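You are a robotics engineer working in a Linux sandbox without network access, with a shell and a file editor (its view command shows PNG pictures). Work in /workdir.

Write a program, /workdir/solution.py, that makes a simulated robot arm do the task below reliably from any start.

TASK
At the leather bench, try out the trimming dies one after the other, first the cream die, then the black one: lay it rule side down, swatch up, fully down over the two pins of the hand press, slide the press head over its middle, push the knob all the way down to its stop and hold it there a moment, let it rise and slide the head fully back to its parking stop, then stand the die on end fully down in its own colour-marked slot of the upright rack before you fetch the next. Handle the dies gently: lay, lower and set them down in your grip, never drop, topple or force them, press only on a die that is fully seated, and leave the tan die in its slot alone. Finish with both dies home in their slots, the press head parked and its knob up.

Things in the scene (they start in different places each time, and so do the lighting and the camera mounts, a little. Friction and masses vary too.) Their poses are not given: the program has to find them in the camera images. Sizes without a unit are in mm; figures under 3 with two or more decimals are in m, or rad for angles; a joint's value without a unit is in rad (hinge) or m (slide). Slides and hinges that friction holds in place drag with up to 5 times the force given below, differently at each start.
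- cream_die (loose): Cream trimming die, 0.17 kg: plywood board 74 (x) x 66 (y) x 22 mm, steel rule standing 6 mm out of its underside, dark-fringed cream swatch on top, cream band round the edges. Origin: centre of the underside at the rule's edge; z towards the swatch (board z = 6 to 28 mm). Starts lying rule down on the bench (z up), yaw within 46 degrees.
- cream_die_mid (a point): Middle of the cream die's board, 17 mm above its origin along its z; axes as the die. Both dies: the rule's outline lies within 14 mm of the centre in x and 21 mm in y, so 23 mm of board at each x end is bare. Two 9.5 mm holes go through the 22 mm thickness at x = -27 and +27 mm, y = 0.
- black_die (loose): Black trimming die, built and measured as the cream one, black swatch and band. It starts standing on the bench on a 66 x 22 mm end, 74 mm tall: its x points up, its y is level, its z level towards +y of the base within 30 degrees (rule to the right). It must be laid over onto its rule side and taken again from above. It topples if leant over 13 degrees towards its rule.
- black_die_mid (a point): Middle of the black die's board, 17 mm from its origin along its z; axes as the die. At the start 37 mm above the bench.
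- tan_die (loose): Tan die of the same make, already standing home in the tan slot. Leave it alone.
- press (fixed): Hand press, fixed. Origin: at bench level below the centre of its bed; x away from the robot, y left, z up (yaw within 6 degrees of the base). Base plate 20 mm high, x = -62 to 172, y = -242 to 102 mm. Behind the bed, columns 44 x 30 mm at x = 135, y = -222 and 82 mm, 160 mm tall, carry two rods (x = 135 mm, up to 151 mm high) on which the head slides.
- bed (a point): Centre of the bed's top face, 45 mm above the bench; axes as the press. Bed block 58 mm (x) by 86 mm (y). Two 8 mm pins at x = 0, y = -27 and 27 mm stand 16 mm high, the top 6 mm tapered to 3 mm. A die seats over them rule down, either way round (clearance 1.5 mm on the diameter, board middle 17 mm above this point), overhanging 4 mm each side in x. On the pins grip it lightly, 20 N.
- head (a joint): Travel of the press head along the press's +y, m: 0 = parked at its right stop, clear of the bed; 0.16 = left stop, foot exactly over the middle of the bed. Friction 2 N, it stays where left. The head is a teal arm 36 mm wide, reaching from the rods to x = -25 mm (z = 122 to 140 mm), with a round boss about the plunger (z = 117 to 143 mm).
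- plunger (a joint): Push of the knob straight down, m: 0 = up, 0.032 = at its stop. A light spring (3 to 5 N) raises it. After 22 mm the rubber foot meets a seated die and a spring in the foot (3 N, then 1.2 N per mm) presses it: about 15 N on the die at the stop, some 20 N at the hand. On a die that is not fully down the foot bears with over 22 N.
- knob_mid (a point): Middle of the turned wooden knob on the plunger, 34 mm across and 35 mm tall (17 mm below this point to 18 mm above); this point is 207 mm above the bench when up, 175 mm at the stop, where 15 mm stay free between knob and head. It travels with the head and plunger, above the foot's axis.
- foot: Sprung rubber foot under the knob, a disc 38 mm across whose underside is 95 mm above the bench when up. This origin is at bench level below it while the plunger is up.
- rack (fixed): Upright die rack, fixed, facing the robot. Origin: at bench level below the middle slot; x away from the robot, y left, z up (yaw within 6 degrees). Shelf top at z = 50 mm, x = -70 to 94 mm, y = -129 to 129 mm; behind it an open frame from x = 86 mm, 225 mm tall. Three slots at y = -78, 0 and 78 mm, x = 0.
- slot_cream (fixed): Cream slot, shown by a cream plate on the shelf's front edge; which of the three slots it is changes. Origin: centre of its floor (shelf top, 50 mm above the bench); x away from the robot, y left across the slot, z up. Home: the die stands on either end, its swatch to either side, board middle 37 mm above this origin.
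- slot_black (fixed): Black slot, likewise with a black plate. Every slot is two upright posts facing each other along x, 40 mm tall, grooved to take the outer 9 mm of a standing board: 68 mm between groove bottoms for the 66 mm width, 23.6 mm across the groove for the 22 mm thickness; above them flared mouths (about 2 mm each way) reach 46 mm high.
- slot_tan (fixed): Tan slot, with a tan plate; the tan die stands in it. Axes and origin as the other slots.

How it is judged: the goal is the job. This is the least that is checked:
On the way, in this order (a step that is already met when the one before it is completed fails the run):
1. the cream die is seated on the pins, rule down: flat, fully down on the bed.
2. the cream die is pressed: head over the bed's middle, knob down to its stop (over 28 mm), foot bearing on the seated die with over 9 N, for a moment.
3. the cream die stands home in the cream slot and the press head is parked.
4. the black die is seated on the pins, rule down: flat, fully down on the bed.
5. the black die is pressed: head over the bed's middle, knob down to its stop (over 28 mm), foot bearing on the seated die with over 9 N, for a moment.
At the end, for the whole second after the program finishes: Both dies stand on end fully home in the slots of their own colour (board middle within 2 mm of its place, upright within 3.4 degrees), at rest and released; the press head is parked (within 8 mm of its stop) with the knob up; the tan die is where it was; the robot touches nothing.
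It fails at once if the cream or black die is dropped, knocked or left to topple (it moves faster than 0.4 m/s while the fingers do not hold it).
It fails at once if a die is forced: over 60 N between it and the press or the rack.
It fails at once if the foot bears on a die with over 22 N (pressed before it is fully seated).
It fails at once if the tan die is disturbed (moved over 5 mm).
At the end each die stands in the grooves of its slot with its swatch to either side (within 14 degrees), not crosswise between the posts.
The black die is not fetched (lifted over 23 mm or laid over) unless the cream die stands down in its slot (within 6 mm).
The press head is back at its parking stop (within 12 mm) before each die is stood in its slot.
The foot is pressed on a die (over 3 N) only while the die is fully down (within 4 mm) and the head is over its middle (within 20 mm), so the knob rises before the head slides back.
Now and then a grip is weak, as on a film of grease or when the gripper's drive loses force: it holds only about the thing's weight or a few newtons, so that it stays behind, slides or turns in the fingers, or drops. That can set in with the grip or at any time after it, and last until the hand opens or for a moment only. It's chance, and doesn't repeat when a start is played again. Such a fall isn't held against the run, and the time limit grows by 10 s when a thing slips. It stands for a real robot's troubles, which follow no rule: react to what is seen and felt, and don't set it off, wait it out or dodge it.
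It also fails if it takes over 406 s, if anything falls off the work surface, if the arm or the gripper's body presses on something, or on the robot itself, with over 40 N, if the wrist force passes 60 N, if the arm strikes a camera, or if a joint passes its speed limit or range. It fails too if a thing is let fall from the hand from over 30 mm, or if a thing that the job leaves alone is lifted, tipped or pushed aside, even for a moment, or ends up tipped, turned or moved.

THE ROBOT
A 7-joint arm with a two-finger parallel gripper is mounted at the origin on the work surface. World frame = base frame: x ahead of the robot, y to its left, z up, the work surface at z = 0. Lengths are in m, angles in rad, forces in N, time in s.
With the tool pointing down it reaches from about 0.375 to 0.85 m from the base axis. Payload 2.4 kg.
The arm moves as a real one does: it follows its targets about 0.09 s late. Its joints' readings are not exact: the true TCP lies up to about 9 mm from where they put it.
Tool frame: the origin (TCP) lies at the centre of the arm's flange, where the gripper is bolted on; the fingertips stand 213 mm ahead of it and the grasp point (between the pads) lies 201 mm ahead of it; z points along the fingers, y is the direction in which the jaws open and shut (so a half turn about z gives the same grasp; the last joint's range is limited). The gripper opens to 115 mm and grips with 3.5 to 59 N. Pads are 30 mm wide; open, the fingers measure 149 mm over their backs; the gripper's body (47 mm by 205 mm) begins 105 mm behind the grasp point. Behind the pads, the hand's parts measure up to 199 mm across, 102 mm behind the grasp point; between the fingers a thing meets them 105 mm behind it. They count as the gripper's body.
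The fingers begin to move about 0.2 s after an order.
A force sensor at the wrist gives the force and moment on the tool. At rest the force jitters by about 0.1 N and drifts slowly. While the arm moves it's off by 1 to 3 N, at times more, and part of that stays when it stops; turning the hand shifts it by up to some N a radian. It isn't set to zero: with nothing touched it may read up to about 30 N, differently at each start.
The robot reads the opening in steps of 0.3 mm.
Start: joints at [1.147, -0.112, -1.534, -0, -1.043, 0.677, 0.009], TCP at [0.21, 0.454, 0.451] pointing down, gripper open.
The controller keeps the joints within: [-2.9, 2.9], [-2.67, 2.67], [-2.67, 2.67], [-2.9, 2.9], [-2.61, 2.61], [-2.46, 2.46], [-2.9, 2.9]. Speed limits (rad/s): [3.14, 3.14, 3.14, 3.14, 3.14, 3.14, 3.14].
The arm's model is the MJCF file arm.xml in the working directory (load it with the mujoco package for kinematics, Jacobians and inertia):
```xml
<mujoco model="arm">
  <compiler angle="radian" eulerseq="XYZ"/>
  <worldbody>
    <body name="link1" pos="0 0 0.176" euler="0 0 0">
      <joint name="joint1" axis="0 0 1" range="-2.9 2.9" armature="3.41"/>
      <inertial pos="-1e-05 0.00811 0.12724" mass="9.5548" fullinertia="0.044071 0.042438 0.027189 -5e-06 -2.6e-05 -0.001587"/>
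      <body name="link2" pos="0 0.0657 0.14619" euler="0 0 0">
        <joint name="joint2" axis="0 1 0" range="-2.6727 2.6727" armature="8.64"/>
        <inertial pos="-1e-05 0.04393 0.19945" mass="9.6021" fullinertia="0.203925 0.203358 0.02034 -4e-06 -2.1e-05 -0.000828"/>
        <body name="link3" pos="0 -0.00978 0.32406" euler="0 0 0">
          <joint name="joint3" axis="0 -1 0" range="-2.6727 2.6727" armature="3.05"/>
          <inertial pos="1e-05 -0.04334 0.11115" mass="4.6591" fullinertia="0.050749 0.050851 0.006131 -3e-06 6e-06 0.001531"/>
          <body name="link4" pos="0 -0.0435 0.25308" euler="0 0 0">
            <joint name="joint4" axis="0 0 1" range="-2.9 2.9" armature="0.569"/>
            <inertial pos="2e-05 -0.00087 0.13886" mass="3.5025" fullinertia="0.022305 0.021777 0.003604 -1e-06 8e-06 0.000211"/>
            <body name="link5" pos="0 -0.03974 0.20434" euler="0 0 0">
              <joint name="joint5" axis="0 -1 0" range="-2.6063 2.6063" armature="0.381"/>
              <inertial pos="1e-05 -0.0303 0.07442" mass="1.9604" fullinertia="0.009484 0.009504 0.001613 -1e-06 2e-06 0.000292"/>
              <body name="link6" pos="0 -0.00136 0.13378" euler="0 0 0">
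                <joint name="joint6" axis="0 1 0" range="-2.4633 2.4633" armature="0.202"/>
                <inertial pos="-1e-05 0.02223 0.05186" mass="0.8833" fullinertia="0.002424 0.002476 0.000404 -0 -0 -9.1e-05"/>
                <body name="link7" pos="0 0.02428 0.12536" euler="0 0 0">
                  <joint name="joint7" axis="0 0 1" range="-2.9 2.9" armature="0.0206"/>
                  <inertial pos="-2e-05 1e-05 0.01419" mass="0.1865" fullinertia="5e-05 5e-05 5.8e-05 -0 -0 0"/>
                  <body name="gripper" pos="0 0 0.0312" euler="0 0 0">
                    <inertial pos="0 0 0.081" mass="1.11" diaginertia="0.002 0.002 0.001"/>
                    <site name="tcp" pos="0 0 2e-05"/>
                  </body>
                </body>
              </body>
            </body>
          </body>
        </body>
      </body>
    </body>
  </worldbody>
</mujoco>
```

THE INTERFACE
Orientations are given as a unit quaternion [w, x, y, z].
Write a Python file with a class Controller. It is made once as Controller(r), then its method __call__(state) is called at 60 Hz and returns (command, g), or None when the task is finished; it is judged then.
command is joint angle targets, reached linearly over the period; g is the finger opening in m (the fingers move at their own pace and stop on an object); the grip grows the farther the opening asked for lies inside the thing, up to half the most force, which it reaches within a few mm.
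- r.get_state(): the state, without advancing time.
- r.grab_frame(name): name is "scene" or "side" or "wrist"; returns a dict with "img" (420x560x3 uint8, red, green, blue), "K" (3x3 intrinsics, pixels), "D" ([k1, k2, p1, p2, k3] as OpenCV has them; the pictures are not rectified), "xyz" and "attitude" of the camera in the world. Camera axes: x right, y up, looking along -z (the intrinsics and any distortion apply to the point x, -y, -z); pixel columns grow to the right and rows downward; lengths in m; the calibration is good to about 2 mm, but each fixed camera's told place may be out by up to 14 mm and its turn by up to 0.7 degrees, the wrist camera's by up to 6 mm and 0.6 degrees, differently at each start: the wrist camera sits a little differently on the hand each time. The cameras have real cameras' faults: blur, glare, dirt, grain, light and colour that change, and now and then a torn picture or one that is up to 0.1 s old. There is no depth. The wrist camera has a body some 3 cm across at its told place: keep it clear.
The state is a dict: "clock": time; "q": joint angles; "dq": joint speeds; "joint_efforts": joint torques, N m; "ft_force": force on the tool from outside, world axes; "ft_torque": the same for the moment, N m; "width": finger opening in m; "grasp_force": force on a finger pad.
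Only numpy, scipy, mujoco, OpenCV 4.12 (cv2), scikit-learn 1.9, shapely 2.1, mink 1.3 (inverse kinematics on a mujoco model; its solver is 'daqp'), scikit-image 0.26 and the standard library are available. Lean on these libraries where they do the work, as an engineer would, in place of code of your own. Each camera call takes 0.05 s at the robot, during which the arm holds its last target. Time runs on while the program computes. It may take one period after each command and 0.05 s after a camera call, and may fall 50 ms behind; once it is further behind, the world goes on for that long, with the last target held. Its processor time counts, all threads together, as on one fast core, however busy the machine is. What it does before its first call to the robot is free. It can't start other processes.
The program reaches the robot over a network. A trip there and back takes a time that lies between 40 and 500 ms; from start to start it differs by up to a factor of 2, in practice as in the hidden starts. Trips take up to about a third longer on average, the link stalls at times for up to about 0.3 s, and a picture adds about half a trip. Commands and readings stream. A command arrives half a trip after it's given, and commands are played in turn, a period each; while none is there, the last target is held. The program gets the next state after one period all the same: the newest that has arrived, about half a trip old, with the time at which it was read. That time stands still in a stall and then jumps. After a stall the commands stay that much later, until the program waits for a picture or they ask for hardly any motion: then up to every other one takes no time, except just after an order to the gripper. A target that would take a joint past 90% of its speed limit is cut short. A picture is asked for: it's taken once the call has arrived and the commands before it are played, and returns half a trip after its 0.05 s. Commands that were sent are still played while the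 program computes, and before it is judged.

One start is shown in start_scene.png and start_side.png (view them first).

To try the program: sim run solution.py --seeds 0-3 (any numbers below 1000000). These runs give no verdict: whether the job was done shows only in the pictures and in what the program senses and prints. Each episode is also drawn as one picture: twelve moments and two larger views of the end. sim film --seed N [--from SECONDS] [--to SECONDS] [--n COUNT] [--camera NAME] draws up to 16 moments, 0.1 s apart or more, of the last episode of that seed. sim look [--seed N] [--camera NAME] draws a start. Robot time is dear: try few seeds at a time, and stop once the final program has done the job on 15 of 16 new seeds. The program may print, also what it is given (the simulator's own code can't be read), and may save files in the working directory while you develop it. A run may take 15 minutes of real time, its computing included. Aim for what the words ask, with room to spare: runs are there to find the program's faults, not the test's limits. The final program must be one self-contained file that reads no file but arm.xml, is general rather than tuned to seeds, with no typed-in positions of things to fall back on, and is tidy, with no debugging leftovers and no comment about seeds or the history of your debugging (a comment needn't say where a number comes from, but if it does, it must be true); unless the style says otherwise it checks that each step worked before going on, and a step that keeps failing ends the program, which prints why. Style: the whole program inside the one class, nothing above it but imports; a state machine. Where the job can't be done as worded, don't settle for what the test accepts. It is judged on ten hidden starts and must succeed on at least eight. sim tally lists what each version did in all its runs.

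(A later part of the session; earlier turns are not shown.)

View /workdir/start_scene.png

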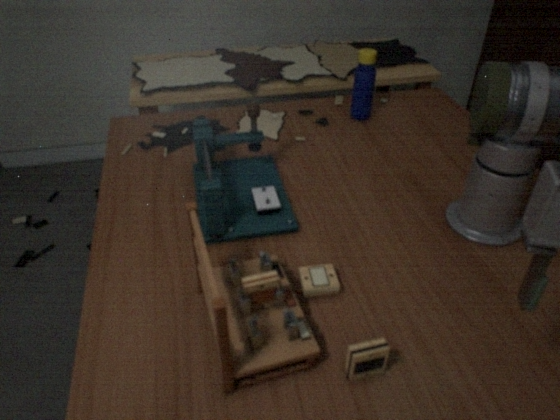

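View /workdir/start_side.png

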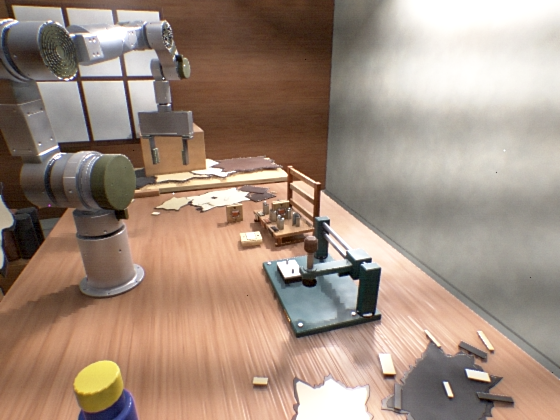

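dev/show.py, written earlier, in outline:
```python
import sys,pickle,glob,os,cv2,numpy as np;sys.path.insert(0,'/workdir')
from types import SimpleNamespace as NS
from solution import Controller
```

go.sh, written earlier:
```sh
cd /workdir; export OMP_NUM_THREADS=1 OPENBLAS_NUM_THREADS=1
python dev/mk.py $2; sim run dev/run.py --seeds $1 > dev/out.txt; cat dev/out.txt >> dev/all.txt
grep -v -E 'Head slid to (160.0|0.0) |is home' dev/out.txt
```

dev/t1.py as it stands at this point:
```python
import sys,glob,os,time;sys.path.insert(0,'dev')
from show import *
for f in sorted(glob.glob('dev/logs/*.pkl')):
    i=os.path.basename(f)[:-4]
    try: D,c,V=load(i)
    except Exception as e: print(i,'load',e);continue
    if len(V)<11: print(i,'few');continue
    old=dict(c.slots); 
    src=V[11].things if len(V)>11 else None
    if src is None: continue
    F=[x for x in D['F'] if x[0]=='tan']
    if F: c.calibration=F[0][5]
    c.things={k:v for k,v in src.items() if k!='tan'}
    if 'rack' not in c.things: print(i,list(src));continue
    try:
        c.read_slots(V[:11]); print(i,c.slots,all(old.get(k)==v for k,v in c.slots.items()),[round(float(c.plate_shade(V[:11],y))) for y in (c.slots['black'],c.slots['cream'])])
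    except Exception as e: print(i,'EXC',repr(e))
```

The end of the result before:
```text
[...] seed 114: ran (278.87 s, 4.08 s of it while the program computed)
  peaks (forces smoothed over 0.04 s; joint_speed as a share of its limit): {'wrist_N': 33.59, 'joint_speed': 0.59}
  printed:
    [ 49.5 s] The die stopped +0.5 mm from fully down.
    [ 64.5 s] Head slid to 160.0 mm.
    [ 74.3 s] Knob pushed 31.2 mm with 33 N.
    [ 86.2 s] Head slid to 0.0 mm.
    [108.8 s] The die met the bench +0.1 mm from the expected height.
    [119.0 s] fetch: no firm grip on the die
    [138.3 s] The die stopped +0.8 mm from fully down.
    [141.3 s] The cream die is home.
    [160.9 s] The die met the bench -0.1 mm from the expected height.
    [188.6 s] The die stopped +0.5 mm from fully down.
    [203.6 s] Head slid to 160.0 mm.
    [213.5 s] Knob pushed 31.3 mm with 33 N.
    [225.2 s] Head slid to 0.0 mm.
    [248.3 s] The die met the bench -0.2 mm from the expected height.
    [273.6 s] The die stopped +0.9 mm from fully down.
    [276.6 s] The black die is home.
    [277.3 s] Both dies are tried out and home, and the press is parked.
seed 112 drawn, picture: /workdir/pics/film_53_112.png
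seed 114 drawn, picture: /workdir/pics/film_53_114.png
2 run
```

```bash
cd /workdir && md5sum solution.py && sim run solution.py --seeds 200-203 > dev/g1.txt 2>&1; sim run solution.py --seeds 204-207 > dev/g2.txt 2>&1; cat dev/g1.txt dev/g2.txt | grep -v -E 'Head slid to (160.0|0.0) |is home'
```

```text
1aa0ae2e0b12e6f4f2ffe8ca6124210b  solution.py
seed 200: ran (276.94 s, 5.06 s of it while the program computed)
  peaks (forces smoothed over 0.04 s; joint_speed as a share of its limit): {'wrist_N': 31.93, 'joint_speed': 0.59}
  printed:
    [ 49.3 s] The die stopped +0.6 mm from fully down.
    [ 74.8 s] Knob pushed 31.4 mm with 31 N.
    [109.5 s] The die met the bench -0.0 mm from the expected height.
    [136.0 s] The die stopped +1.0 mm from fully down.
    [158.0 s] The die met the bench -0.1 mm from the expected height.
    [185.4 s] The die stopped +0.8 mm from fully down.
    [211.0 s] Knob pushed 31.4 mm with 30 N.
    [245.9 s] The die met the bench -0.2 mm from the expected height.
    [271.7 s] The die stopped +1.1 mm from fully down.
    [275.4 s] Both dies are tried out and home, and the press is parked.
seed 201: ran (269.62 s, 4.01 s of it while the program computed)
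  peaks (forces smoothed over 0.04 s; joint_speed as a share of its limit): {'wrist_N': 32.4, 'joint_speed': 0.59}
  printed:
    [ 48.4 s] The die stopped +0.5 mm from fully down.
    [ 73.2 s] Knob pushed 31.0 mm with 32 N.
    [107.4 s] The die met the bench -0.1 mm from the expected height.
    [131.0 s] The die stopped +1.0 mm from fully down.
    [152.4 s] The die met the bench +0.5 mm from the expected height.
    [179.9 s] The die stopped +0.9 mm from fully down.
    [204.7 s] Knob pushed 31.1 mm with 31 N.
    [238.8 s] The die met the bench -0.2 mm from the expected height.
    [264.3 s] The die stopped +0.9 mm from fully down.
    [268.1 s] Both dies are tried out and home, and the press is parked.
seed 202: ran (280.27 s, 4.25 s of it while the program computed)
  peaks (forces smoothed over 0.04 s; joint_speed as a share of its limit): {'wrist_N': 33.29, 'joint_speed': 0.59}
  printed:
    [ 51.0 s] The die stopped +0.7 mm from fully down.
    [ 76.1 s] Knob pushed 31.5 mm with 32 N.
    [110.9 s] The die met the bench +0.1 mm from the expected height.
    [136.9 s] The die stopped +0.6 mm from fully down.
    [159.9 s] The die met the bench +0.2 mm from the expected height.
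    [190.3 s] The die stopped +0.6 mm from fully down.
    [215.8 s] Knob pushed 31.5 mm with 33 N.
    [250.7 s] The die met the bench -0.2 mm from the expected height.
    [275.0 s] The die stopped +0.8 mm from fully down.
    [278.7 s] Both dies are tried out and home, and the press is parked.
seed 203: ran (262.77 s, 4.22 s of it while the program computed)
  peaks (forces smoothed over 0.04 s; joint_speed as a share of its limit): {'wrist_N': 29.72, 'joint_speed': 0.59}
  printed:
    [ 46.3 s] The die stopped +0.3 mm from fully down.
    [ 71.5 s] Knob pushed 30.9 mm with 29 N.
    [105.0 s] The die met the bench +0.2 mm from the expected height.
    [128.5 s] The die stopped +0.9 mm from fully down.
    [149.4 s] The die met the bench +0.8 mm from the expected height.
    [176.1 s] The die stopped +1.1 mm from fully down.
    [200.9 s] Knob pushed 30.9 mm with 29 N.
    [234.7 s] The die met the bench -0.1 mm from the expected height.
    [257.8 s] The die stopped +0.7 mm from fully down.
    [261.3 s] Both dies are tried out and home, and the press is parked.
seed 200 drawn, picture: /workdir/pics/film_57_200.png
seed 201 drawn, picture: /workdir/pics/film_57_201.png
seed 202 drawn, picture: /workdir/pics/film_57_202.png
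seed 203 drawn, picture: /workdir/pics/film_57_203.png
4 run
seed 204: ran (277.91 s, 4.38 s of it while the program computed)
  peaks (forces smoothed over 0.04 s; joint_speed as a share of its limit): {'wrist_N': 32.6, 'joint_speed': 0.59}
  printed:
    [ 49.5 s] The die stopped +0.1 mm from fully down.
    [ 74.5 s] Knob pushed 30.6 mm with 31 N.
    [108.7 s] The die met the bench +0.1 mm from the expected height.
    [133.8 s] The die stopped +0.7 mm from fully down.
    [154.7 s] The die met the bench +0.6 mm from the expected height.
    [182.6 s] The die stopped +0.9 mm from fully down.
    [207.7 s] Knob pushed 30.6 mm with 32 N.
    [241.2 s] The die met the bench +0.1 mm from the expected height.
    [261.3 s] The die stopped +39.9 mm from fully down.
    [272.7 s] The die stopped +0.2 mm from fully down.
    [276.3 s] Both dies are tried out and home, and the press is parked.
seed 205: ran (274.33 s, 4.41 s of it while the program computed)
  peaks (forces smoothed over 0.04 s; joint_speed as a share of its limit): {'wrist_N': 32.83, 'joint_speed': 0.59}
  printed:
    [ 49.5 s] The die stopped +0.3 mm from fully down.
    [ 74.7 s] Knob pushed 31.1 mm with 32 N.
    [109.3 s] The die met the bench -0.6 mm from the expected height.
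    [133.1 s] The die stopped +0.7 mm from fully down.
    [156.8 s] The die met the bench +0.2 mm from the expected height.
    [184.7 s] The die stopped +1.0 mm from fully down.
    [209.5 s] Knob pushed 31.1 mm with 32 N.
    [243.9 s] The die met the bench -0.5 mm from the expected height.
    [269.1 s] The die stopped +0.5 mm from fully down.
    [272.7 s] Both dies are tried out and home, and the press is parked.
seed 206: ran (277.72 s, 4.17 s of it while the program computed)
  peaks (forces smoothed over 0.04 s; joint_speed as a share of its limit): {'wrist_N': 33.21, 'joint_speed': 0.59}
  printed:
    [ 50.9 s] The die stopped +0.8 mm from fully down.
    [ 76.3 s] Knob pushed 31.2 mm with 33 N.
    [110.7 s] The die met the bench +0.2 mm from the expected height.
    [121.2 s] fetch: no firm grip on the die
    [140.6 s] The die stopped +0.8 mm from fully down.
    [161.9 s] The die met the bench +0.7 mm from the expected height.
    [186.3 s] The die stopped +0.9 mm from fully down.
    [211.9 s] Knob pushed 31.2 mm with 32 N.
    [246.8 s] The die met the bench -0.3 mm from the expected height.
    [272.3 s] The die stopped +0.7 mm from fully down.
    [276.1 s] Both dies are tried out and home, and the press is parked.
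seed 207: ran (282.97 s, 4.22 s of it while the program computed)
  peaks (forces smoothed over 0.04 s; joint_speed as a share of its limit): {'wrist_N': 32.57, 'joint_speed': 0.59}
  printed:
    [ 46.6 s] The die stopped +0.3 mm from fully down.
    [ 71.0 s] Knob pushed 31.1 mm with 31 N.
    [104.4 s] The die met the bench +0.3 mm from the expected height.
    [114.1 s] fetch: no firm grip on the die
    [130.6 s] The die stopped +37.0 mm from fully down.
    [141.9 s] The die stopped +0.6 mm from fully down.
    [163.8 s] The die met the bench +0.3 mm from the expected height.
    [189.8 s] The die stopped +1.1 mm from fully down.
    [214.6 s] Knob pushed 31.2 mm with 32 N.
    [247.8 s] The die met the bench +0.4 mm from the expected height.
    [257.6 s] fetch: no firm grip on the die
    [277.9 s] The die stopped -3.7 mm from fully down.
    [281.4 s] Both dies are tried out and home, and the press is parked.
seed 204 drawn, picture: /workdir/pics/film_61_204.png
seed 205 drawn, picture: /workdir/pics/film_61_205.png
seed 206 drawn, picture: /workdir/pics/film_61_206.png
seed 207 drawn, picture: /workdir/pics/film_61_207.png
4 run
```

```bash
cd /workdir && sim run solution.py --seeds 208-211 > dev/g3.txt 2>&1; sim run solution.py --seeds 212-215 > dev/g4.txt 2>&1; cat dev/g3.txt dev/g4.txt | grep -v -E 'Head slid to (160.0|0.0) |is home'
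```

View /workdir/pics/film_61_207.png

```text
seed 208: ran (268.48 s, 4.58 s of it while the program computed)
  peaks (forces smoothed over 0.04 s; joint_speed as a share of its limit): {'wrist_N': 30.3, 'joint_speed': 0.59}
  printed:
    [ 46.8 s] The die stopped +0.3 mm from fully down.
    [ 71.4 s] Knob pushed 31.2 mm with 30 N.
    [104.5 s] The die met the bench +0.4 mm from the expected height.
    [127.7 s] The die stopped +0.9 mm from fully down.
    [138.1 s] fetch: no firm grip on the die
    [154.1 s] The die met the bench +0.0 mm from the expected height.
    [180.6 s] The die stopped +1.1 mm from fully down.
    [205.2 s] Knob pushed 31.2 mm with 30 N.
    [238.2 s] The die met the bench +0.3 mm from the expected height.
    [263.4 s] The die stopped +0.9 mm from fully down.
    [267.0 s] Both dies are tried out and home, and the press is parked.
seed 209: ran (259.59 s, 4.26 s of it while the program computed)
  peaks (forces smoothed over 0.04 s; joint_speed as a share of its limit): {'wrist_N': 31.05, 'joint_speed': 0.59}
  printed:
    [ 45.2 s] The die stopped +0.6 mm from fully down.
    [ 69.8 s] Knob pushed 31.2 mm with 30 N.
    [103.5 s] The die met the bench -0.1 mm from the expected height.
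    [128.1 s] The die stopped +0.8 mm from fully down.
    [149.3 s] The die met the bench +0.7 mm from the expected height.
    [174.8 s] The die stopped +1.0 mm from fully down.
    [199.3 s] Knob pushed 31.2 mm with 30 N.
    [231.9 s] The die met the bench +0.5 mm from the expected height.
    [254.6 s] The die stopped +0.6 mm from fully down.
    [258.2 s] Both dies are tried out and home, and the press is parked.
seed 210: ran (268.12 s, 4.26 s of it while the program computed)
  peaks (forces smoothed over 0.04 s; joint_speed as a share of its limit): {'wrist_N': 31.14, 'joint_speed': 0.59}
  printed:
    [ 50.6 s] The die stopped +0.8 mm from fully down.
    [ 75.0 s] Knob pushed 30.9 mm with 30 N.
    [109.6 s] The die met the bench -0.1 mm from the expected height.
    [133.3 s] The die stopped +0.7 mm from fully down.
    [154.2 s] The die met the bench +0.6 mm from the expected height.
    [179.1 s] The die stopped +0.8 mm from fully down.
    [203.7 s] Knob pushed 30.9 mm with 30 N.
    [238.1 s] The die met the bench -0.3 mm from the expected height.
    [263.0 s] The die stopped +0.2 mm from fully down.
    [266.6 s] Both dies are tried out and home, and the press is parked.
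seed 211: ran (266.2 s, 4.36 s of it while the program computed)
  peaks (forces smoothed over 0.04 s; joint_speed as a share of its limit): {'wrist_N': 31.81, 'joint_speed': 0.6}
  printed:
    [ 47.8 s] The die stopped +0.7 mm from fully down.
    [ 72.7 s] Knob pushed 31.4 mm with 29 N.
    [106.5 s] The die met the bench -0.1 mm from the expected height.
    [129.6 s] The die stopped +1.0 mm from fully down.
    [150.7 s] The die met the bench +0.4 mm from the expected height.
    [177.9 s] The die stopped +1.0 mm from fully down.
    [203.5 s] Knob pushed 31.4 mm with 31 N.
    [236.6 s] The die met the bench +0.1 mm from the expected height.
    [261.2 s] The die stopped +0.7 mm from fully down.
    [264.8 s] Both dies are tried out and home, and the press is parked.
seed 208 drawn, picture: /workdir/pics/film_65_208.png
seed 209 drawn, picture: /workdir/pics/film_65_209.png
seed 210 drawn, picture: /workdir/pics/film_65_210.png
seed 211 drawn, picture: /workdir/pics/film_65_211.png
4 run
seed 212: ran (278.04 s, 4.1 s of it while the program computed)
  peaks (forces smoothed over 0.04 s; joint_speed as a share of its limit): {'wrist_N': 33.28, 'joint_speed': 0.6}
  printed:
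    [ 53.0 s] The die stopped +0.3 mm from fully down.
    [ 78.5 s] Knob pushed 31.2 mm with 33 N.
    [113.8 s] The die met the bench +0.1 mm from the expected height.
    [139.4 s] The die stopped +0.4 mm from fully down.
    [161.4 s] The die met the bench +0.3 mm from the expected height.
    [185.9 s] The die stopped +0.7 mm from fully down.
    [211.6 s] Knob pushed 31.2 mm with 33 N.
    [246.6 s] The die met the bench -0.1 mm from the expected height.
    [272.7 s] The die stopped +0.9 mm from fully down.
    [276.4 s] Both dies are tried out and home, and the press is parked.
seed 213: ran (279.26 s, 4.36 s of it while the program computed)
  peaks (forces smoothed over 0.04 s; joint_speed as a share of its limit): {'wrist_N': 33.1, 'joint_speed': 0.59}
  printed:
    [ 52.7 s] The die stopped +0.7 mm from fully down.
    [ 77.8 s] Knob pushed 31.8 mm with 31 N.
    [112.5 s] The die met the bench -0.5 mm from the expected height.
    [137.2 s] The die stopped +0.7 mm from fully down.
    [158.6 s] The die met the bench +0.3 mm from the expected height.
    [189.4 s] The die stopped +0.6 mm from fully down.
    [214.7 s] Knob pushed 31.8 mm with 32 N.
    [249.5 s] The die met the bench -0.4 mm from the expected height.
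    [273.8 s] The die stopped +0.9 mm from fully down.
    [277.7 s] Both dies are tried out and home, and the press is parked.
seed 214: ran (301.22 s, 5.85 s of it while the program computed)
  peaks (forces smoothed over 0.04 s; joint_speed as a share of its limit): {'wrist_N': 33.32, 'joint_speed': 0.59}
  printed:
    [ 49.8 s] The die stopped +0.7 mm from fully down.
    [ 74.4 s] Knob pushed 31.3 mm with 32 N.
    [108.4 s] The die met the bench -0.1 mm from the expected height.
    [133.0 s] The die stopped +1.0 mm from fully down.
    [156.0 s] The die met the bench -1.2 mm from the expected height.
    [179.9 s] The die met the bench -0.3 mm from the expected height.
    [206.1 s] The die stopped +0.7 mm from fully down.
    [231.2 s] Knob pushed 31.3 mm with 33 N.
    [265.4 s] The die met the bench -0.1 mm from the expected height.
    [275.3 s] fetch: no firm grip on the die
    [296.1 s] The die stopped +1.0 mm from fully down.
    [299.6 s] Both dies are tried out and home, and the press is parked.
seed 215: ran (279.76 s, 4.83 s of it while the program computed)
  peaks (forces smoothed over 0.04 s; joint_speed as a share of its limit): {'wrist_N': 31.53, 'joint_speed': 0.59}
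  printed:
    [ 49.2 s] The die stopped +0.4 mm from fully down.
    [ 74.7 s] Knob pushed 31.1 mm with 31 N.
    [109.9 s] The die met the bench -0.2 mm from the expected height.
    [133.3 s] The die stopped +1.0 mm from fully down.
    [155.8 s] The die met the bench +0.2 mm from the expected height.
    [182.6 s] The die stopped +0.9 mm from fully down.
    [207.7 s] Knob pushed 31.1 mm with 31 N.
    [242.0 s] The die met the bench -0.1 mm from the expected height.
    [251.9 s] fetch: no firm grip on the die
    [274.6 s] The die stopped -2.9 mm from fully down.
    [278.2 s] Both dies are tried out and home, and the press is parked.
seed 212 drawn, picture: /workdir/pics/film_69_212.png
seed 213 drawn, picture: /workdir/pics/film_69_213.png
seed 214 drawn, picture: /workdir/pics/film_69_214.png
seed 215 drawn, picture: /workdir/pics/film_69_215.png
4 run
```

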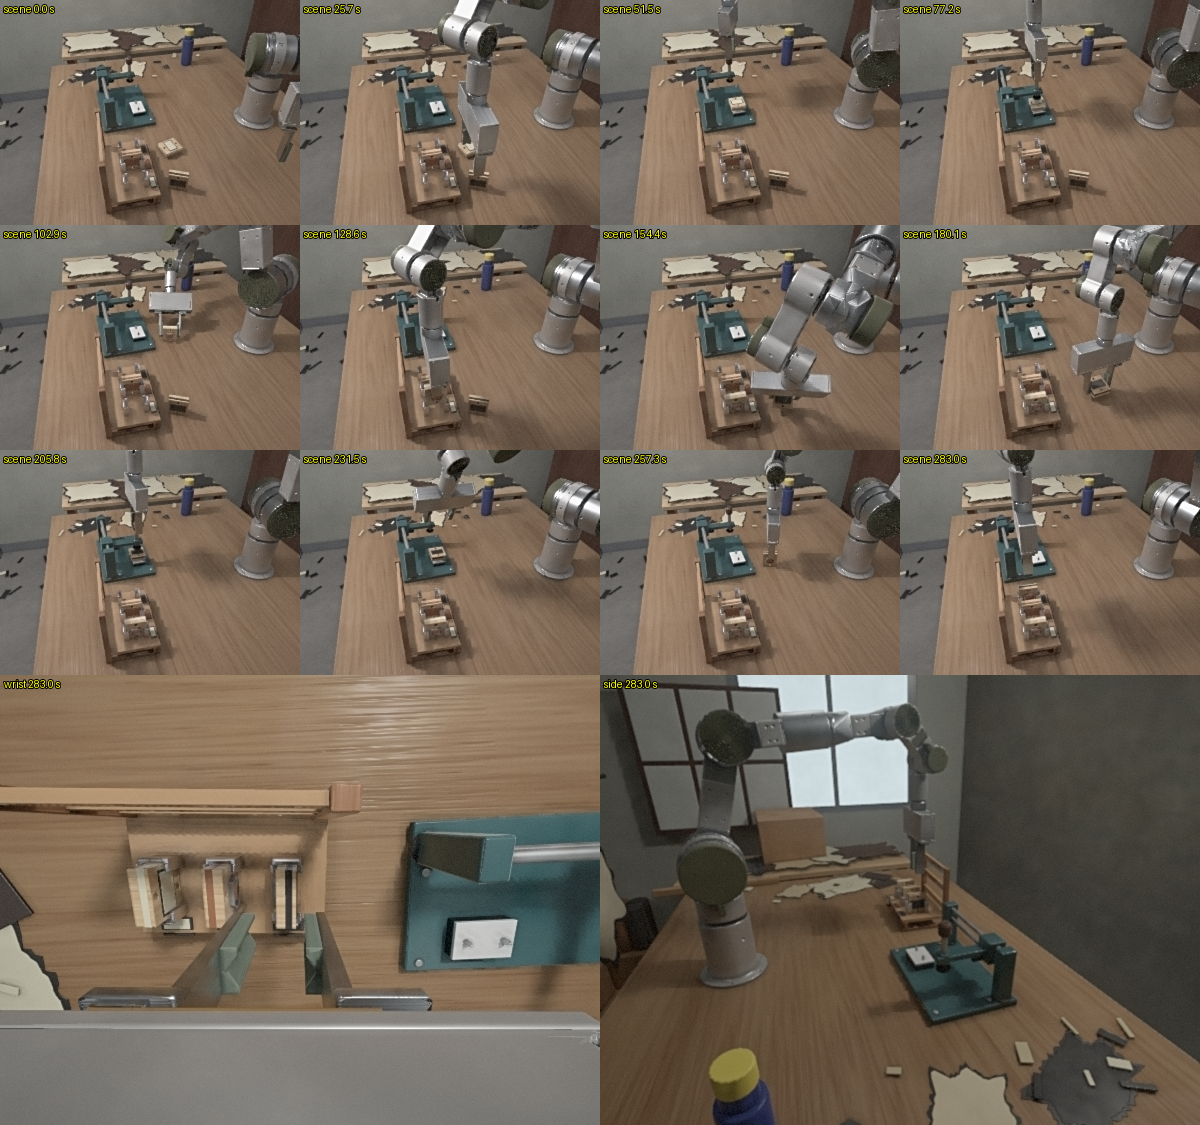

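```bash
cd /workdir && cat > dev/cl.py <<'E'

_close=Base.close
def close(s,w,light):
    try: yield from _close(s,w,light)
    finally: s.note('close want %.1f got %.1f'%(w*1e3,s.grip_width*1e3))
Controller.close=close
E
bash dev/go.sh 207,215 dev/cl.py; cat dev/plot.py
```

```bash
cd /workdir && sim film --seed 215 --from 246 --to 262 --n 16 --camera wrist
```

```text
seed 207: ran (270.12 s, 4.19 s of it while the program computed)
  peaks (forces smoothed over 0.04 s; joint_speed as a share of its limit): {'wrist_N': 30.77, 'joint_speed': 0.59}
  printed:
    id 687000
    [ 46.3 s] The die stopped +0.3 mm from fully down.
    [ 70.7 s] Knob pushed 31.0 mm with 30 N.
    [104.0 s] The die met the bench +0.3 mm from the expected height.
    [124.6 s] The die stopped +40.0 mm from fully down.
    [135.8 s] The die stopped +0.7 mm from fully down.
    [157.8 s] The die met the bench +0.4 mm from the expected height.
    [183.7 s] The die stopped +1.1 mm from fully down.
    [208.1 s] Knob pushed 31.0 mm with 30 N.
    [241.8 s] The die met the bench -0.2 mm from the expected height.
    [265.1 s] The die stopped +0.5 mm from fully down.
    [268.6 s] Both dies are tried out and home, and the press is parked.
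seed 215: ran (272.72 s, 5.08 s of it while the program computed)
  peaks (forces smoothed over 0.04 s; joint_speed as a share of its limit): {'wrist_N': 31.38, 'joint_speed': 0.59}
  printed:
    id 676298
    [ 49.4 s] The die stopped +0.5 mm from fully down.
    [ 74.6 s] Knob pushed 31.1 mm with 31 N.
    [109.5 s] The die met the bench -0.4 mm from the expected height.
    [133.0 s] The die stopped +0.2 mm from fully down.
    [155.8 s] The die met the bench -0.1 mm from the expected height.
    [182.5 s] The die stopped +1.1 mm from fully down.
    [207.6 s] Knob pushed 31.1 mm with 31 N.
    [242.1 s] The die met the bench -0.2 mm from the expected height.
    [267.5 s] The die stopped +1.2 mm from fully down.
    [271.2 s] Both dies are tried out and home, and the press is parked.
seed 207 drawn, picture: /workdir/pics/film_71_207.png
seed 215 drawn, picture: /workdir/pics/film_71_215.png
2 run
import sys;sys.path.insert(0,'dev')
from show import *
D,c,V=load(sys.argv[1]);L=np.array(D['L']);a,b,k=map(float,sys.argv[2:5])
m=(L[:,0]>a)&(L[:,0]<b);L=L[m];print('t Fxyz grasp w | hand | target-hand');print(np.c_[L[:,0],L[:,15:18]-L[0,15:18],L[:,19],L[:,18]*1e3,L[:,21:24]*1e3,(L[:,24:27]-L[:,21:24])*1e3][::int(k)].round(1))
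```

```text
picture: /workdir/pics/part_5_215.png
```

```bash
cd /workdir && export OMP_NUM_THREADS=1; grep -B1 -h "no firm" dev/final*.txt dev/all.txt | head -40; python dev/show.py 687000 | sed -n 1,45p; cat > dev/t3.py <<'E'
import sys,glob,os;sys.path.insert(0,'dev')
from show import *
for i in ['687000','676298','4809711','8240182','7785574']:
    D,c,V=load(i);L=np.array(D['L']);op=L[:,20]*1e3;F=L[:,19];w=L[:,18]*1e3
    out=[]
    for k in range(1,len(L)-70):
        if op[k]<op[k-1] and op[k+1]==op[k] and min(abs(op[k]-19),abs(op[k]-63),abs(op[k]-71))<0.01:
            out.append('t%.0f op%.0f F@0.2..0.8 %s w %.1f'%(L[k,0],op[k],F[k+12:k+49:6].round(0),w[k+48]))
    print(i);print('\n'.join(out))
E
python dev/t3.py
```

```text
    [130.9 s] The cream die is home.
    [138.5 s] fetch: no firm grip on the die
--
    [106.2 s] The die met the bench +0.2 mm from the expected height.
    [116.0 s] fetch: no firm grip on the die
   6.3     adjust {'press': 0.85, 'rack': 0.8, 'cream': 0.73, 'black': 0.78} [0.0, 0.2, 0.4, 0.9, 3.7, -4.0, 0.3, -7.8, 3.0, -3.9, 1.9, -3.5, -3.3]
  28.8     adjust {'press': 0.87, 'rack': 0.76, 'cream': 0.79, 'black': 0.87} [2.8, 4.0, 2.6, -1.8, 4.3, -5.0, 0.2, -6.7, 6.0, -3.1, 1.9, -0.7, -3.4]
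  29.6     decide cream fetch seat
  32.3     confirm v11 0.70 d=[0.2 0.1 0.1] turn 0.2
  35.0     close want 66.0 got 66.0
  37.5     grip v12 [0.77, 0.77, 3] d=[-0.3  0.1 -0.1] rot [-0.  -0.4 -0.1] F=9.4 w=66.0 g=65.8
  40.7     grip v13 [0.76, 0.76, 3] d=[ 0.1 -0.3  0. ] rot [ 0.  -0.2 -0. ] F=9.4 w=66.0 g=65.8
  46.3 The die stopped +0.3 mm from fully down.
  49.0     confirm v14 0.72 d=[ 0.3 -0.3  0.8] turn 0.3
  49.0     decide cream slide_head_in seat
  61.1 Head slid to 160.0 mm.
  70.7 Knob pushed 31.0 mm with 30 N.
  82.3 Head slid to 0.0 mm.
  83.7     decide cream fetch turn
  88.6     confirm v15 0.78 d=[ 0.  -0.1  0.3] turn 0.2
  91.4     close want 66.0 got 66.0
  93.7     grip v16 [0.81, 0.81, 3] d=[-0.2  0.4 -0.4] rot [ 0.  -0.3  0.2] F=9.2 w=66.0 g=65.8
  97.9     grip v17 [0.82, 0.82, 3] d=[-0.1  0.  -0.2] rot [-0.1  0.  -0. ] F=9.2 w=66.0 g=65.8
 104.0 The die met the bench +0.3 mm from the expected height.
 106.3     confirm v18 0.78 d=[-0.6  0.7  0.3] turn 0.4
 106.3     decide cream fetch stow
 108.9     confirm v19 0.75 d=[ 0.5  0.3 -0.1] turn 0.2
 111.8     close want 22.0 got 21.8
 114.3     grip v20 [0.7, 0.7, 3] d=[-0.1 -0.   0. ] rot [ 0.1 -0.4 -0. ] F=29.5 w=21.8 g=19.0
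 119.7     grip v21 [0.68, 0.68, 3] d=[-1.1  0.4 -0.2] rot [-0.  -0.1 -0.1] F=29.5 w=21.8 g=19.0
 124.6 The die stopped +40.0 mm from fully down.
 126.6     grip v22 [0.69, 0.69, 3] d=[ 0.8 -0.4  0. ] rot [-0.   0.2  0.1] F=29.5 w=21.8 g=19.0
 135.8 The die stopped +0.7 mm from fully down.
 138.6     confirm v23 0.71 d=[ 1.1 -0.   0.1] turn 0.6
 138.6 The cream die is home.
 138.6     decide black decide stow
 138.6     decide black fetch turn
 141.3     confirm v24 0.79 d=[-0.5  0.5  1.1] turn 0.6
 144.0     close want 66.0 got 65.8
 146.5     grip v25 [0.72, 0.72, 3] d=[ 1.   0.2 -0. ] rot [-0.   0.6  0. ] F=29.5 w=65.8 g=63.0
 151.8     grip v26 [0.74, 0.74, 3] d=[ 0.3 -0.1 -0.3] rot [-0.1 -0.7  0.1] F=29.5 w=65.8 g=63.0
 157.8 The die met the bench +0.4 mm from the expected height.
 160.3     confirm v27 0.74 d=[-0.1  0.4  0.5] turn 0.4
 160.3     decide black fetch seat
 169.1     confirm v28 0.77 d=[0.  0.5 0.8] turn 0.1
 171.8     close want 66.0 got 66.0
 174.2     grip v29 [0.7, 0.7, 3] d=[ 0.4 -0.1 -0.6] rot [ 0.   0.6 -0. ] F=9.3 w=66.0 g=65.8
 178.3     grip v30 [0.74, 0.74, 3] d=[ 0.   0.1 -0.3] rot [ 0.1  0.2 -0.1] F=9.3 w=66.0 g=65.8
 183.7 The die stopped +1.1 mm from fully down.
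 186.4     confirm v31 0.79 d=[0.1 0.  0.9] turn 0.5
687000
t111 op19 F@0.2..0.8 [ 0.  0. 29. 29. 29. 29. 29.] w 21.8
t143 op63 F@0.2..0.8 [ 2. 29. 29. 29. 29. 29. 29.] w 65.8
t249 op19 F@0.2..0.8 [ 0.  0. 29. 29. 29. 29. 30.] w 21.8
676298
t117 op19 F@0.2..0.8 [ 0.  0. 29. 30. 29. 29. 30.] w 21.8
t141 op63 F@0.2..0.8 [ 0. 29. 29. 29. 29. 29. 29.] w 65.8
t249 op19 F@0.2..0.8 [ 0. 13. 29. 29. 29. 29. 29.] w 21.8
4809711
t119 op19 F@0.2..0.8 [ 0.  0. 29. 29. 29. 29. 29.] w 21.8
t146 op19 F@0.2..0.8 [ 2. 23. 29. 29. 29. 29. 29.] w 22.4
t172 op19 F@0.2..0.8 [ 0.  3. 29. 29. 29. 29. 29.] w 21.8
8240182
t115 op19 F@0.2..0.8 [ 0. 29. 29. 29. 29. 29. 29.] w 21.8
t141 op63 F@0.2..0.8 [ 0. 13. 29. 29. 29. 29. 29.] w 65.8
t242 op19 F@0.2..0.8 [ 0.  0. 21. 29. 30. 29. 29.] w 21.8
7785574
t114 op19 F@0.2..0.8 [ 0. 29. 29. 30. 29. 29. 29.] w 21.8
t140 op63 F@0.2..0.8 [ 0.  0. 30. 30. 29. 30. 29.] w 66.0
t161 op63 F@0.2..0.8 [ 2. 29. 29. 29. 29. 29. 29.] w 65.8
t268 op19 F@0.2..0.8 [ 1. 29. 30. 30. 30. 30. 29.] w 21.8
```

```bash
cd /workdir && export OMP_NUM_THREADS=1; cat > dev/t4.py <<'E'
import sys,glob,os,pickle,numpy as np
np.set_printoptions(precision=1,suppress=True,linewidth=170)
lat={19:[],63:[]}
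for f in sorted(glob.glob('dev/logs/*.pkl')):
    D=pickle.load(open(f,'rb'));L=np.array(D['L']);op=L[:,20]*1e3;F=L[:,19]
    for k in range(1,len(L)-100):
        for o in lat:
            if op[k]<op[k-1] and op[k+1]==op[k] and abs(op[k]-o)<0.01:
                j=np.nonzero(F[k:k+100]>22.2)[0]; lat[o].append(round(j[0]/60,2) if len(j) else ('never',f[9:-4],round(F[k:k+100].max(),1)))
    for t,s in D['txt']:
        if 'stopped -' in s and float(s.split()[3])<-2:
            m=(L[:,0]>t-4)&(L[:,0]<t+.1);X=L[m][::15];print(f,s);print(' z',X[:,23]*1e3);print(' Fz',X[:,17]-X[0,17]);print(' pad',X[:,19])
for o in lat: print(o,sorted(x for x in lat[o] if not isinstance(x,tuple)),[x for x in lat[o] if isinstance(x,tuple)])
E
python dev/t4.py | sed 's/np.float64//g'
python - <<'E'
import cv2,glob,numpy as np
fs={s:glob.glob(f'/workdir/pics/film_{n}_{s}.png')[0] for n,r in((57,range(200,204)),(61,range(204,208)),(65,range(208,212)),(69,range(212,216))) for s in r}
for name,ss in(('e1',range(200,208)),('e2',range(208,216))):
    ims=[]
    for s in ss:
        im=cv2.imread(fs[s])[675:]; im=cv2.resize(im,None,fx=.8,fy=.8,interpolation=cv2.INTER_AREA); cv2.putText(im,str(s),(10,50),0,1,(0,255,255),2); ims.append(im)
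    cv2.imwrite(f'/workdir/pics/{name}.png',np.vstack([np.hstack(ims[i:i+2]) for i in range(0,8,2)]))
E
```

View /workdir/pics/e1.png

View /workdir/pics/e2.png

```text
dev/logs/7741672.pkl The die stopped -3.6 mm from fully down.
 z [129.6 125.5 122.8 119.2 118.6 117.8 116.8 116.5 115.  114.5 114.  113.4 113.1 112.7 112.5 112.5 112.5]
 Fz [ 0.  -0.5 -0.1 -0.4 -0.2  0.1  1.8  4.2  4.3  4.8  4.5  4.6  4.3  4.5  6.2  7.5  7.6]
 pad [29.5 29.5 29.5 29.5 29.5 29.5 29.5 29.5 29.5 29.5 29.5 29.5 29.5 29.5 30.3 30.9 30.9]
19 [(0.2), (0.22), (0.22), (0.23), (0.23), (0.23), (0.23), (0.23), (0.25), (0.25), (0.25), (0.27), (0.27), (0.27), (0.27), (0.28), (0.28), (0.28), (0.3), (0.3), (0.32), (0.32), (0.32), (0.32), (0.33), (0.33), (0.33), (0.33), (0.35), (0.35), (0.35), (0.35), (0.35), (0.35), (0.38), (0.38), (0.38), (0.4), (0.42)] []
63 [(0.22), (0.22), (0.22), (0.23), (0.23), (0.25), (0.25), (0.25), (0.27), (0.28), (0.3), (0.32), (0.32), (0.33), (0.33), (0.38), (0.38)] []
```

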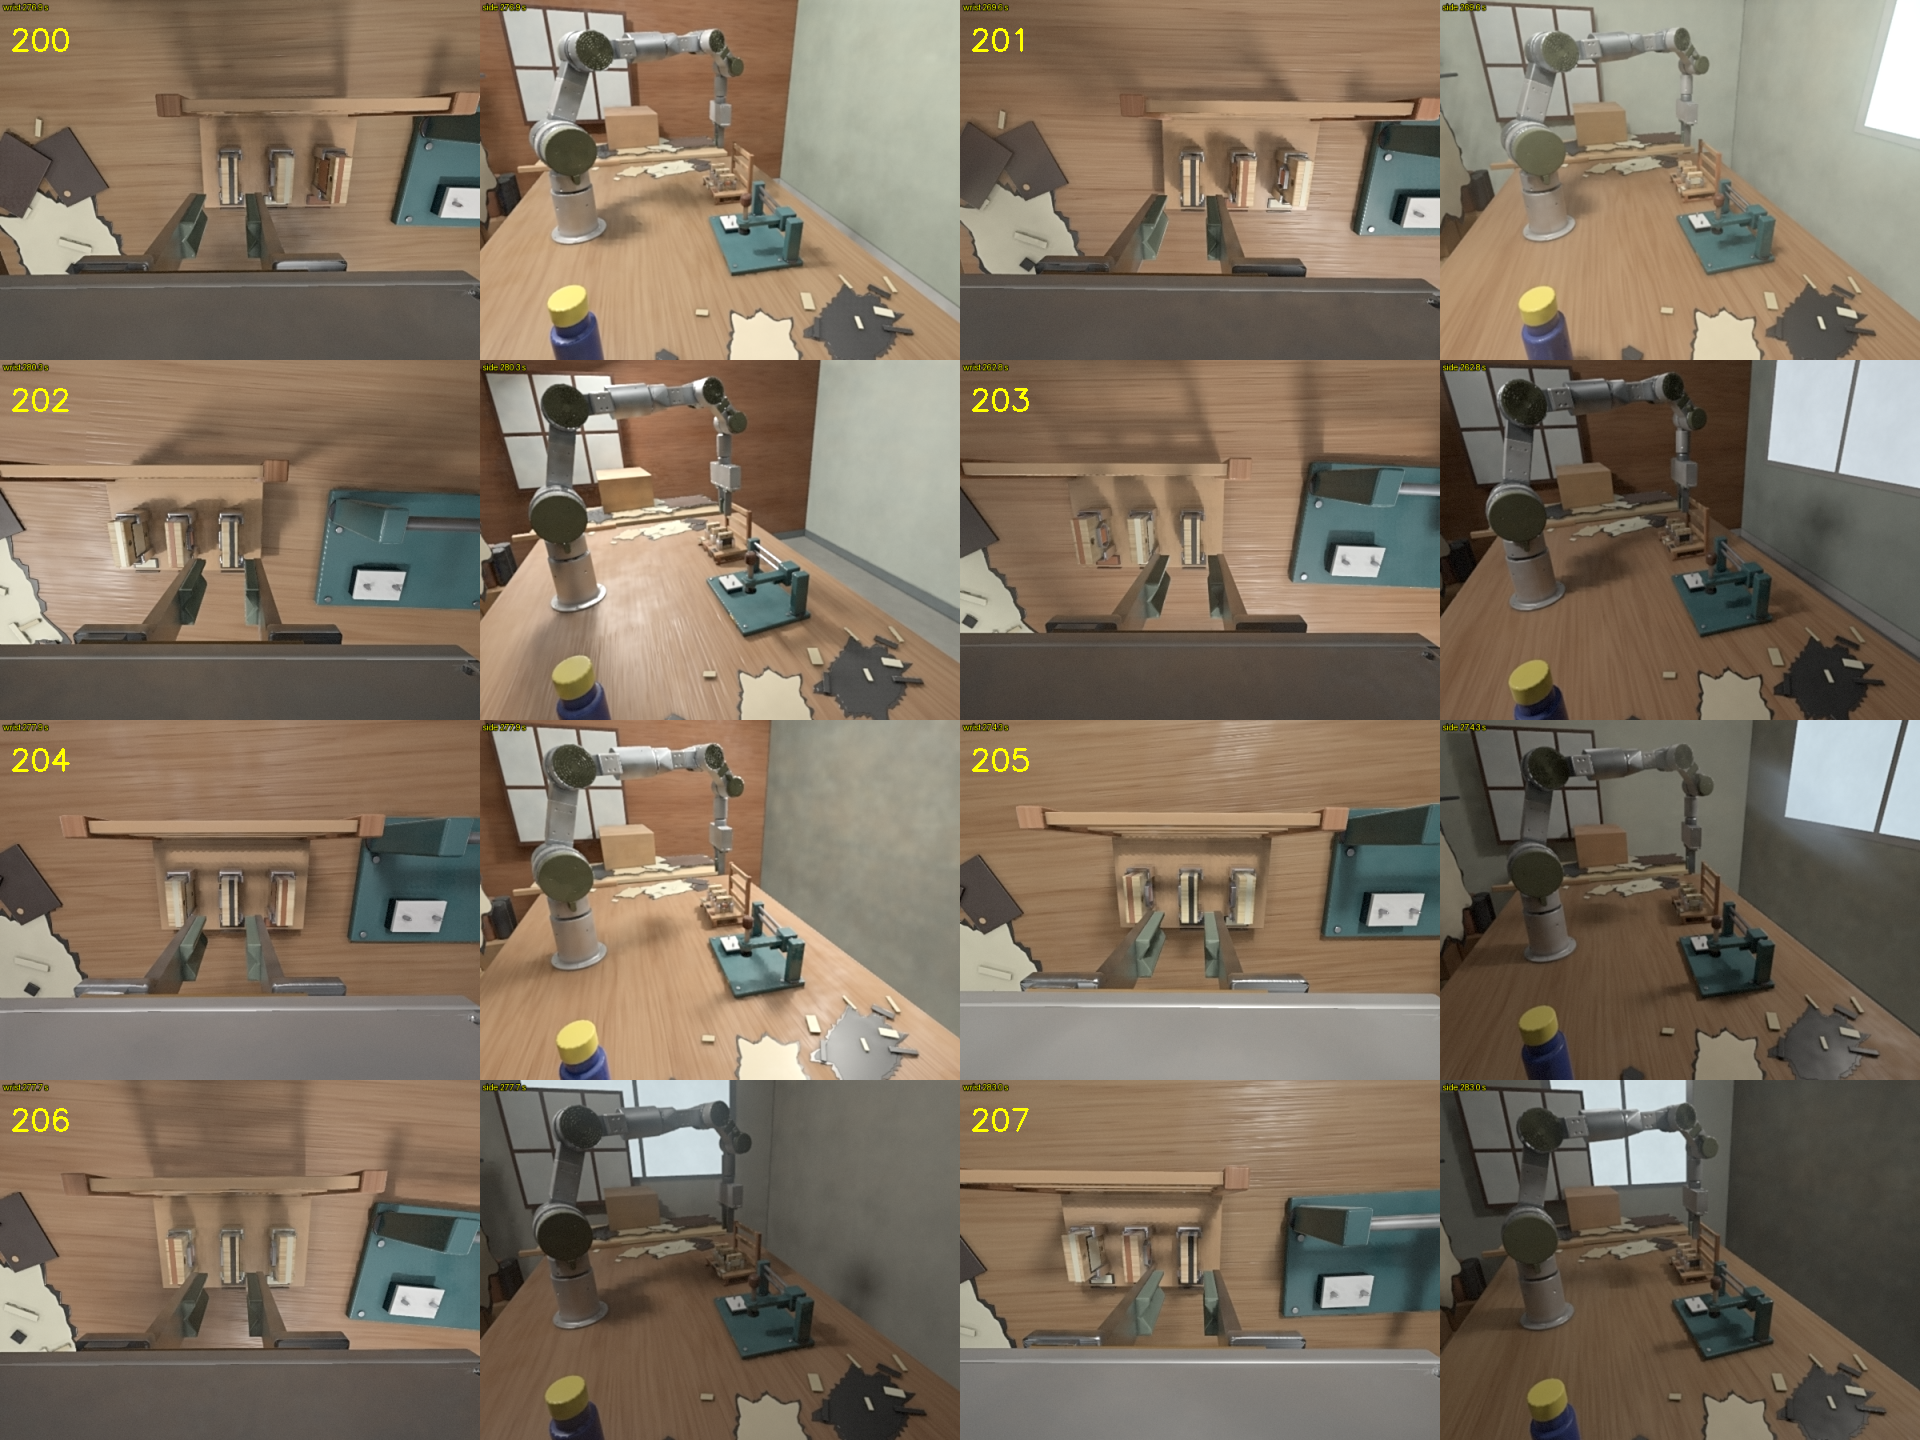

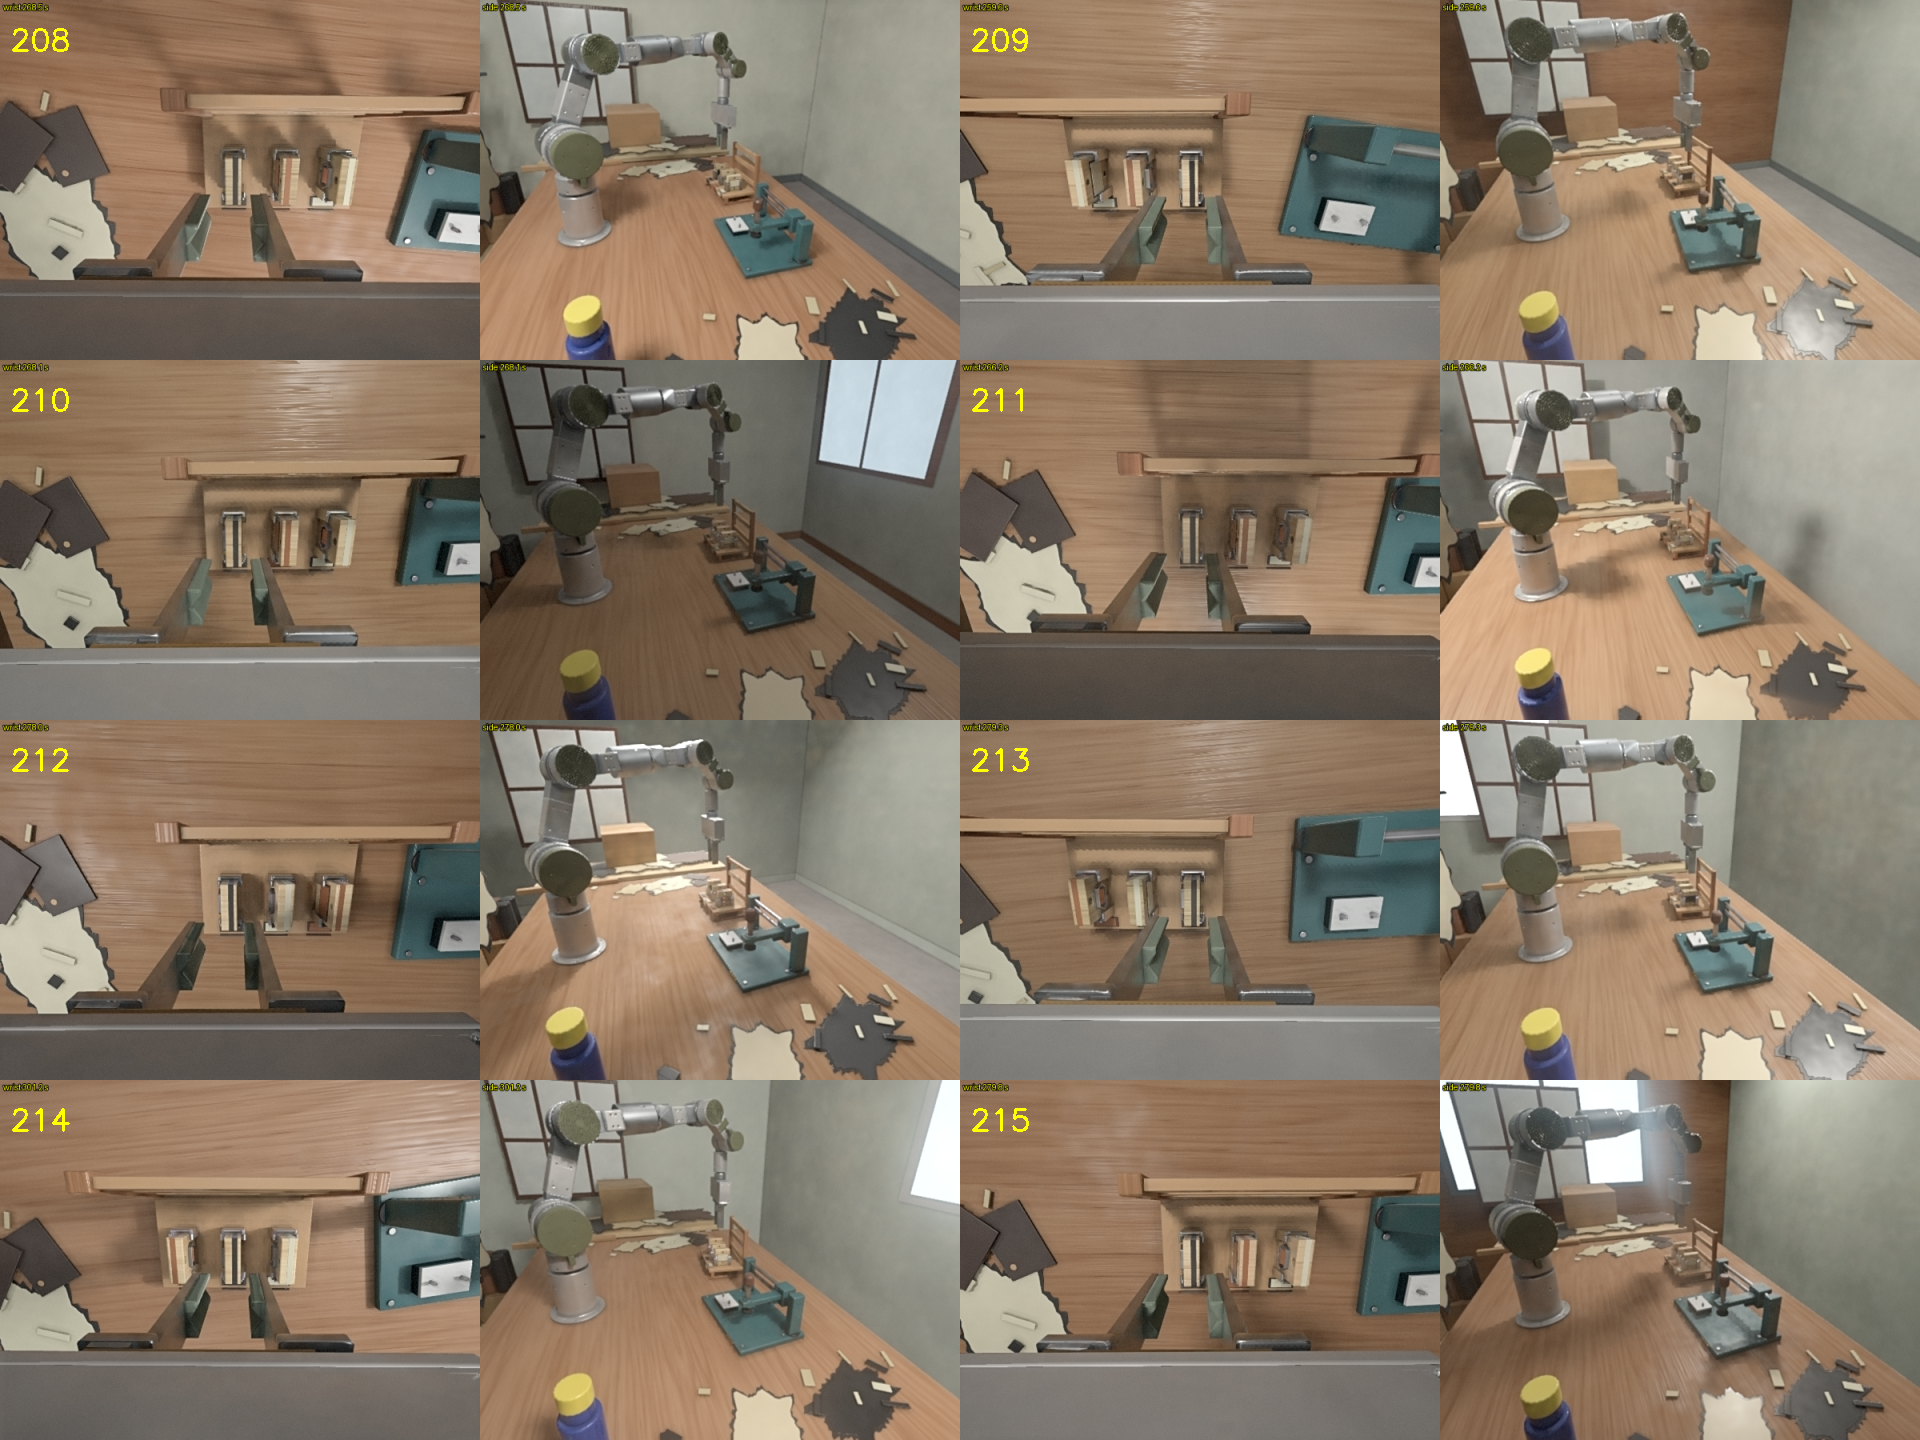

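```bash
cd /workdir && md5sum solution.py; awk 'length>120' solution.py | wc -l; grep -n -i -E 'seed|debug|todo|open\(|pickle' solution.py; python - <<'E'
import ast,re
s=open('solution.py').read();t=ast.parse(s)
print([type(n).__name__ for n in t.body])
print('unused',[f.name for f in t.body[-1].body if isinstance(f,ast.FunctionDef) and len(re.findall(r'\b'+f.name+r'\b',s))<2])
E
sim tally | tail -25; grep -h "ran (" dev/g?.txt | awk '{print $4}' | tr -d '(' | sort -n | sed -n '1p;$p'
```

```text
1aa0ae2e0b12e6f4f2ffe8ca6124210b  solution.py
0
['Import', 'ImportFrom', 'ImportFrom', 'Import', 'Import', 'Import', 'Import', 'ImportFrom', 'ImportFrom', 'ImportFrom', 'ImportFrom', 'ClassDef']
unused ['__call__']
versions 1-3: 10 runs
version 4, dev/run.py: 1 runs, on seeds 0; peak wrist force 5 N, highest fall 0 mm, largest shift of a thing to be left alone 0 mm
version 5, dev/run.py: 1 runs, on seeds 0; peak wrist force 34 N, highest fall 0 mm, largest shift of a thing to be left alone 0 mm
version 6, dev/run.py: 1 runs, on seeds 0; peak wrist force 35 N, highest fall 0 mm, largest shift of a thing to be left alone 0 mm
version 7, dev/run.py: 4 runs, on seeds 1-4; peak wrist force 33 N, highest fall 4 mm, largest shift of a thing to be left alone 0 mm
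version 8, dev/run.py: 4 runs, on seeds 3,5-7; peak wrist force 60 N, highest fall 3 mm, largest shift of a thing to be left alone 0 mm
version 9, dev/run.py: 4 runs, on seeds 5,8-10; peak wrist force 32 N, highest fall 4 mm, largest shift of a thing to be left alone 0 mm
version 10, dev/run.py: 4 runs, on seeds 11-14; peak wrist force 34 N, highest fall 0 mm, largest shift of a thing to be left alone 0 mm
version 11, dev/run.py: 4 runs, on seeds 11-14; peak wrist force 31 N, highest fall 83 mm, largest shift of a thing to be left alone 0 mm
version 12, solution.py: 16 runs, on seeds 100-115; peak wrist force 34 N, highest fall 0 mm, largest shift of a thing to be left alone 0 mm
version 13, dev/run.py: 2 runs, on seeds 112,114; peak wrist force 32 N, highest fall 0 mm, largest shift of a thing to be left alone 0 mm
version 14, solution.py as it stands: 18 runs, on seeds 112,114,200-215; peak wrist force 34 N, highest fall 0 mm, largest shift of a thing to be left alone 0 mm
version 15, dev/run.py: 2 runs, on seeds 207,215; peak wrist force 31 N, highest fall 0 mm, largest shift of a thing to be left alone 0 mm
259.59
301.22
```

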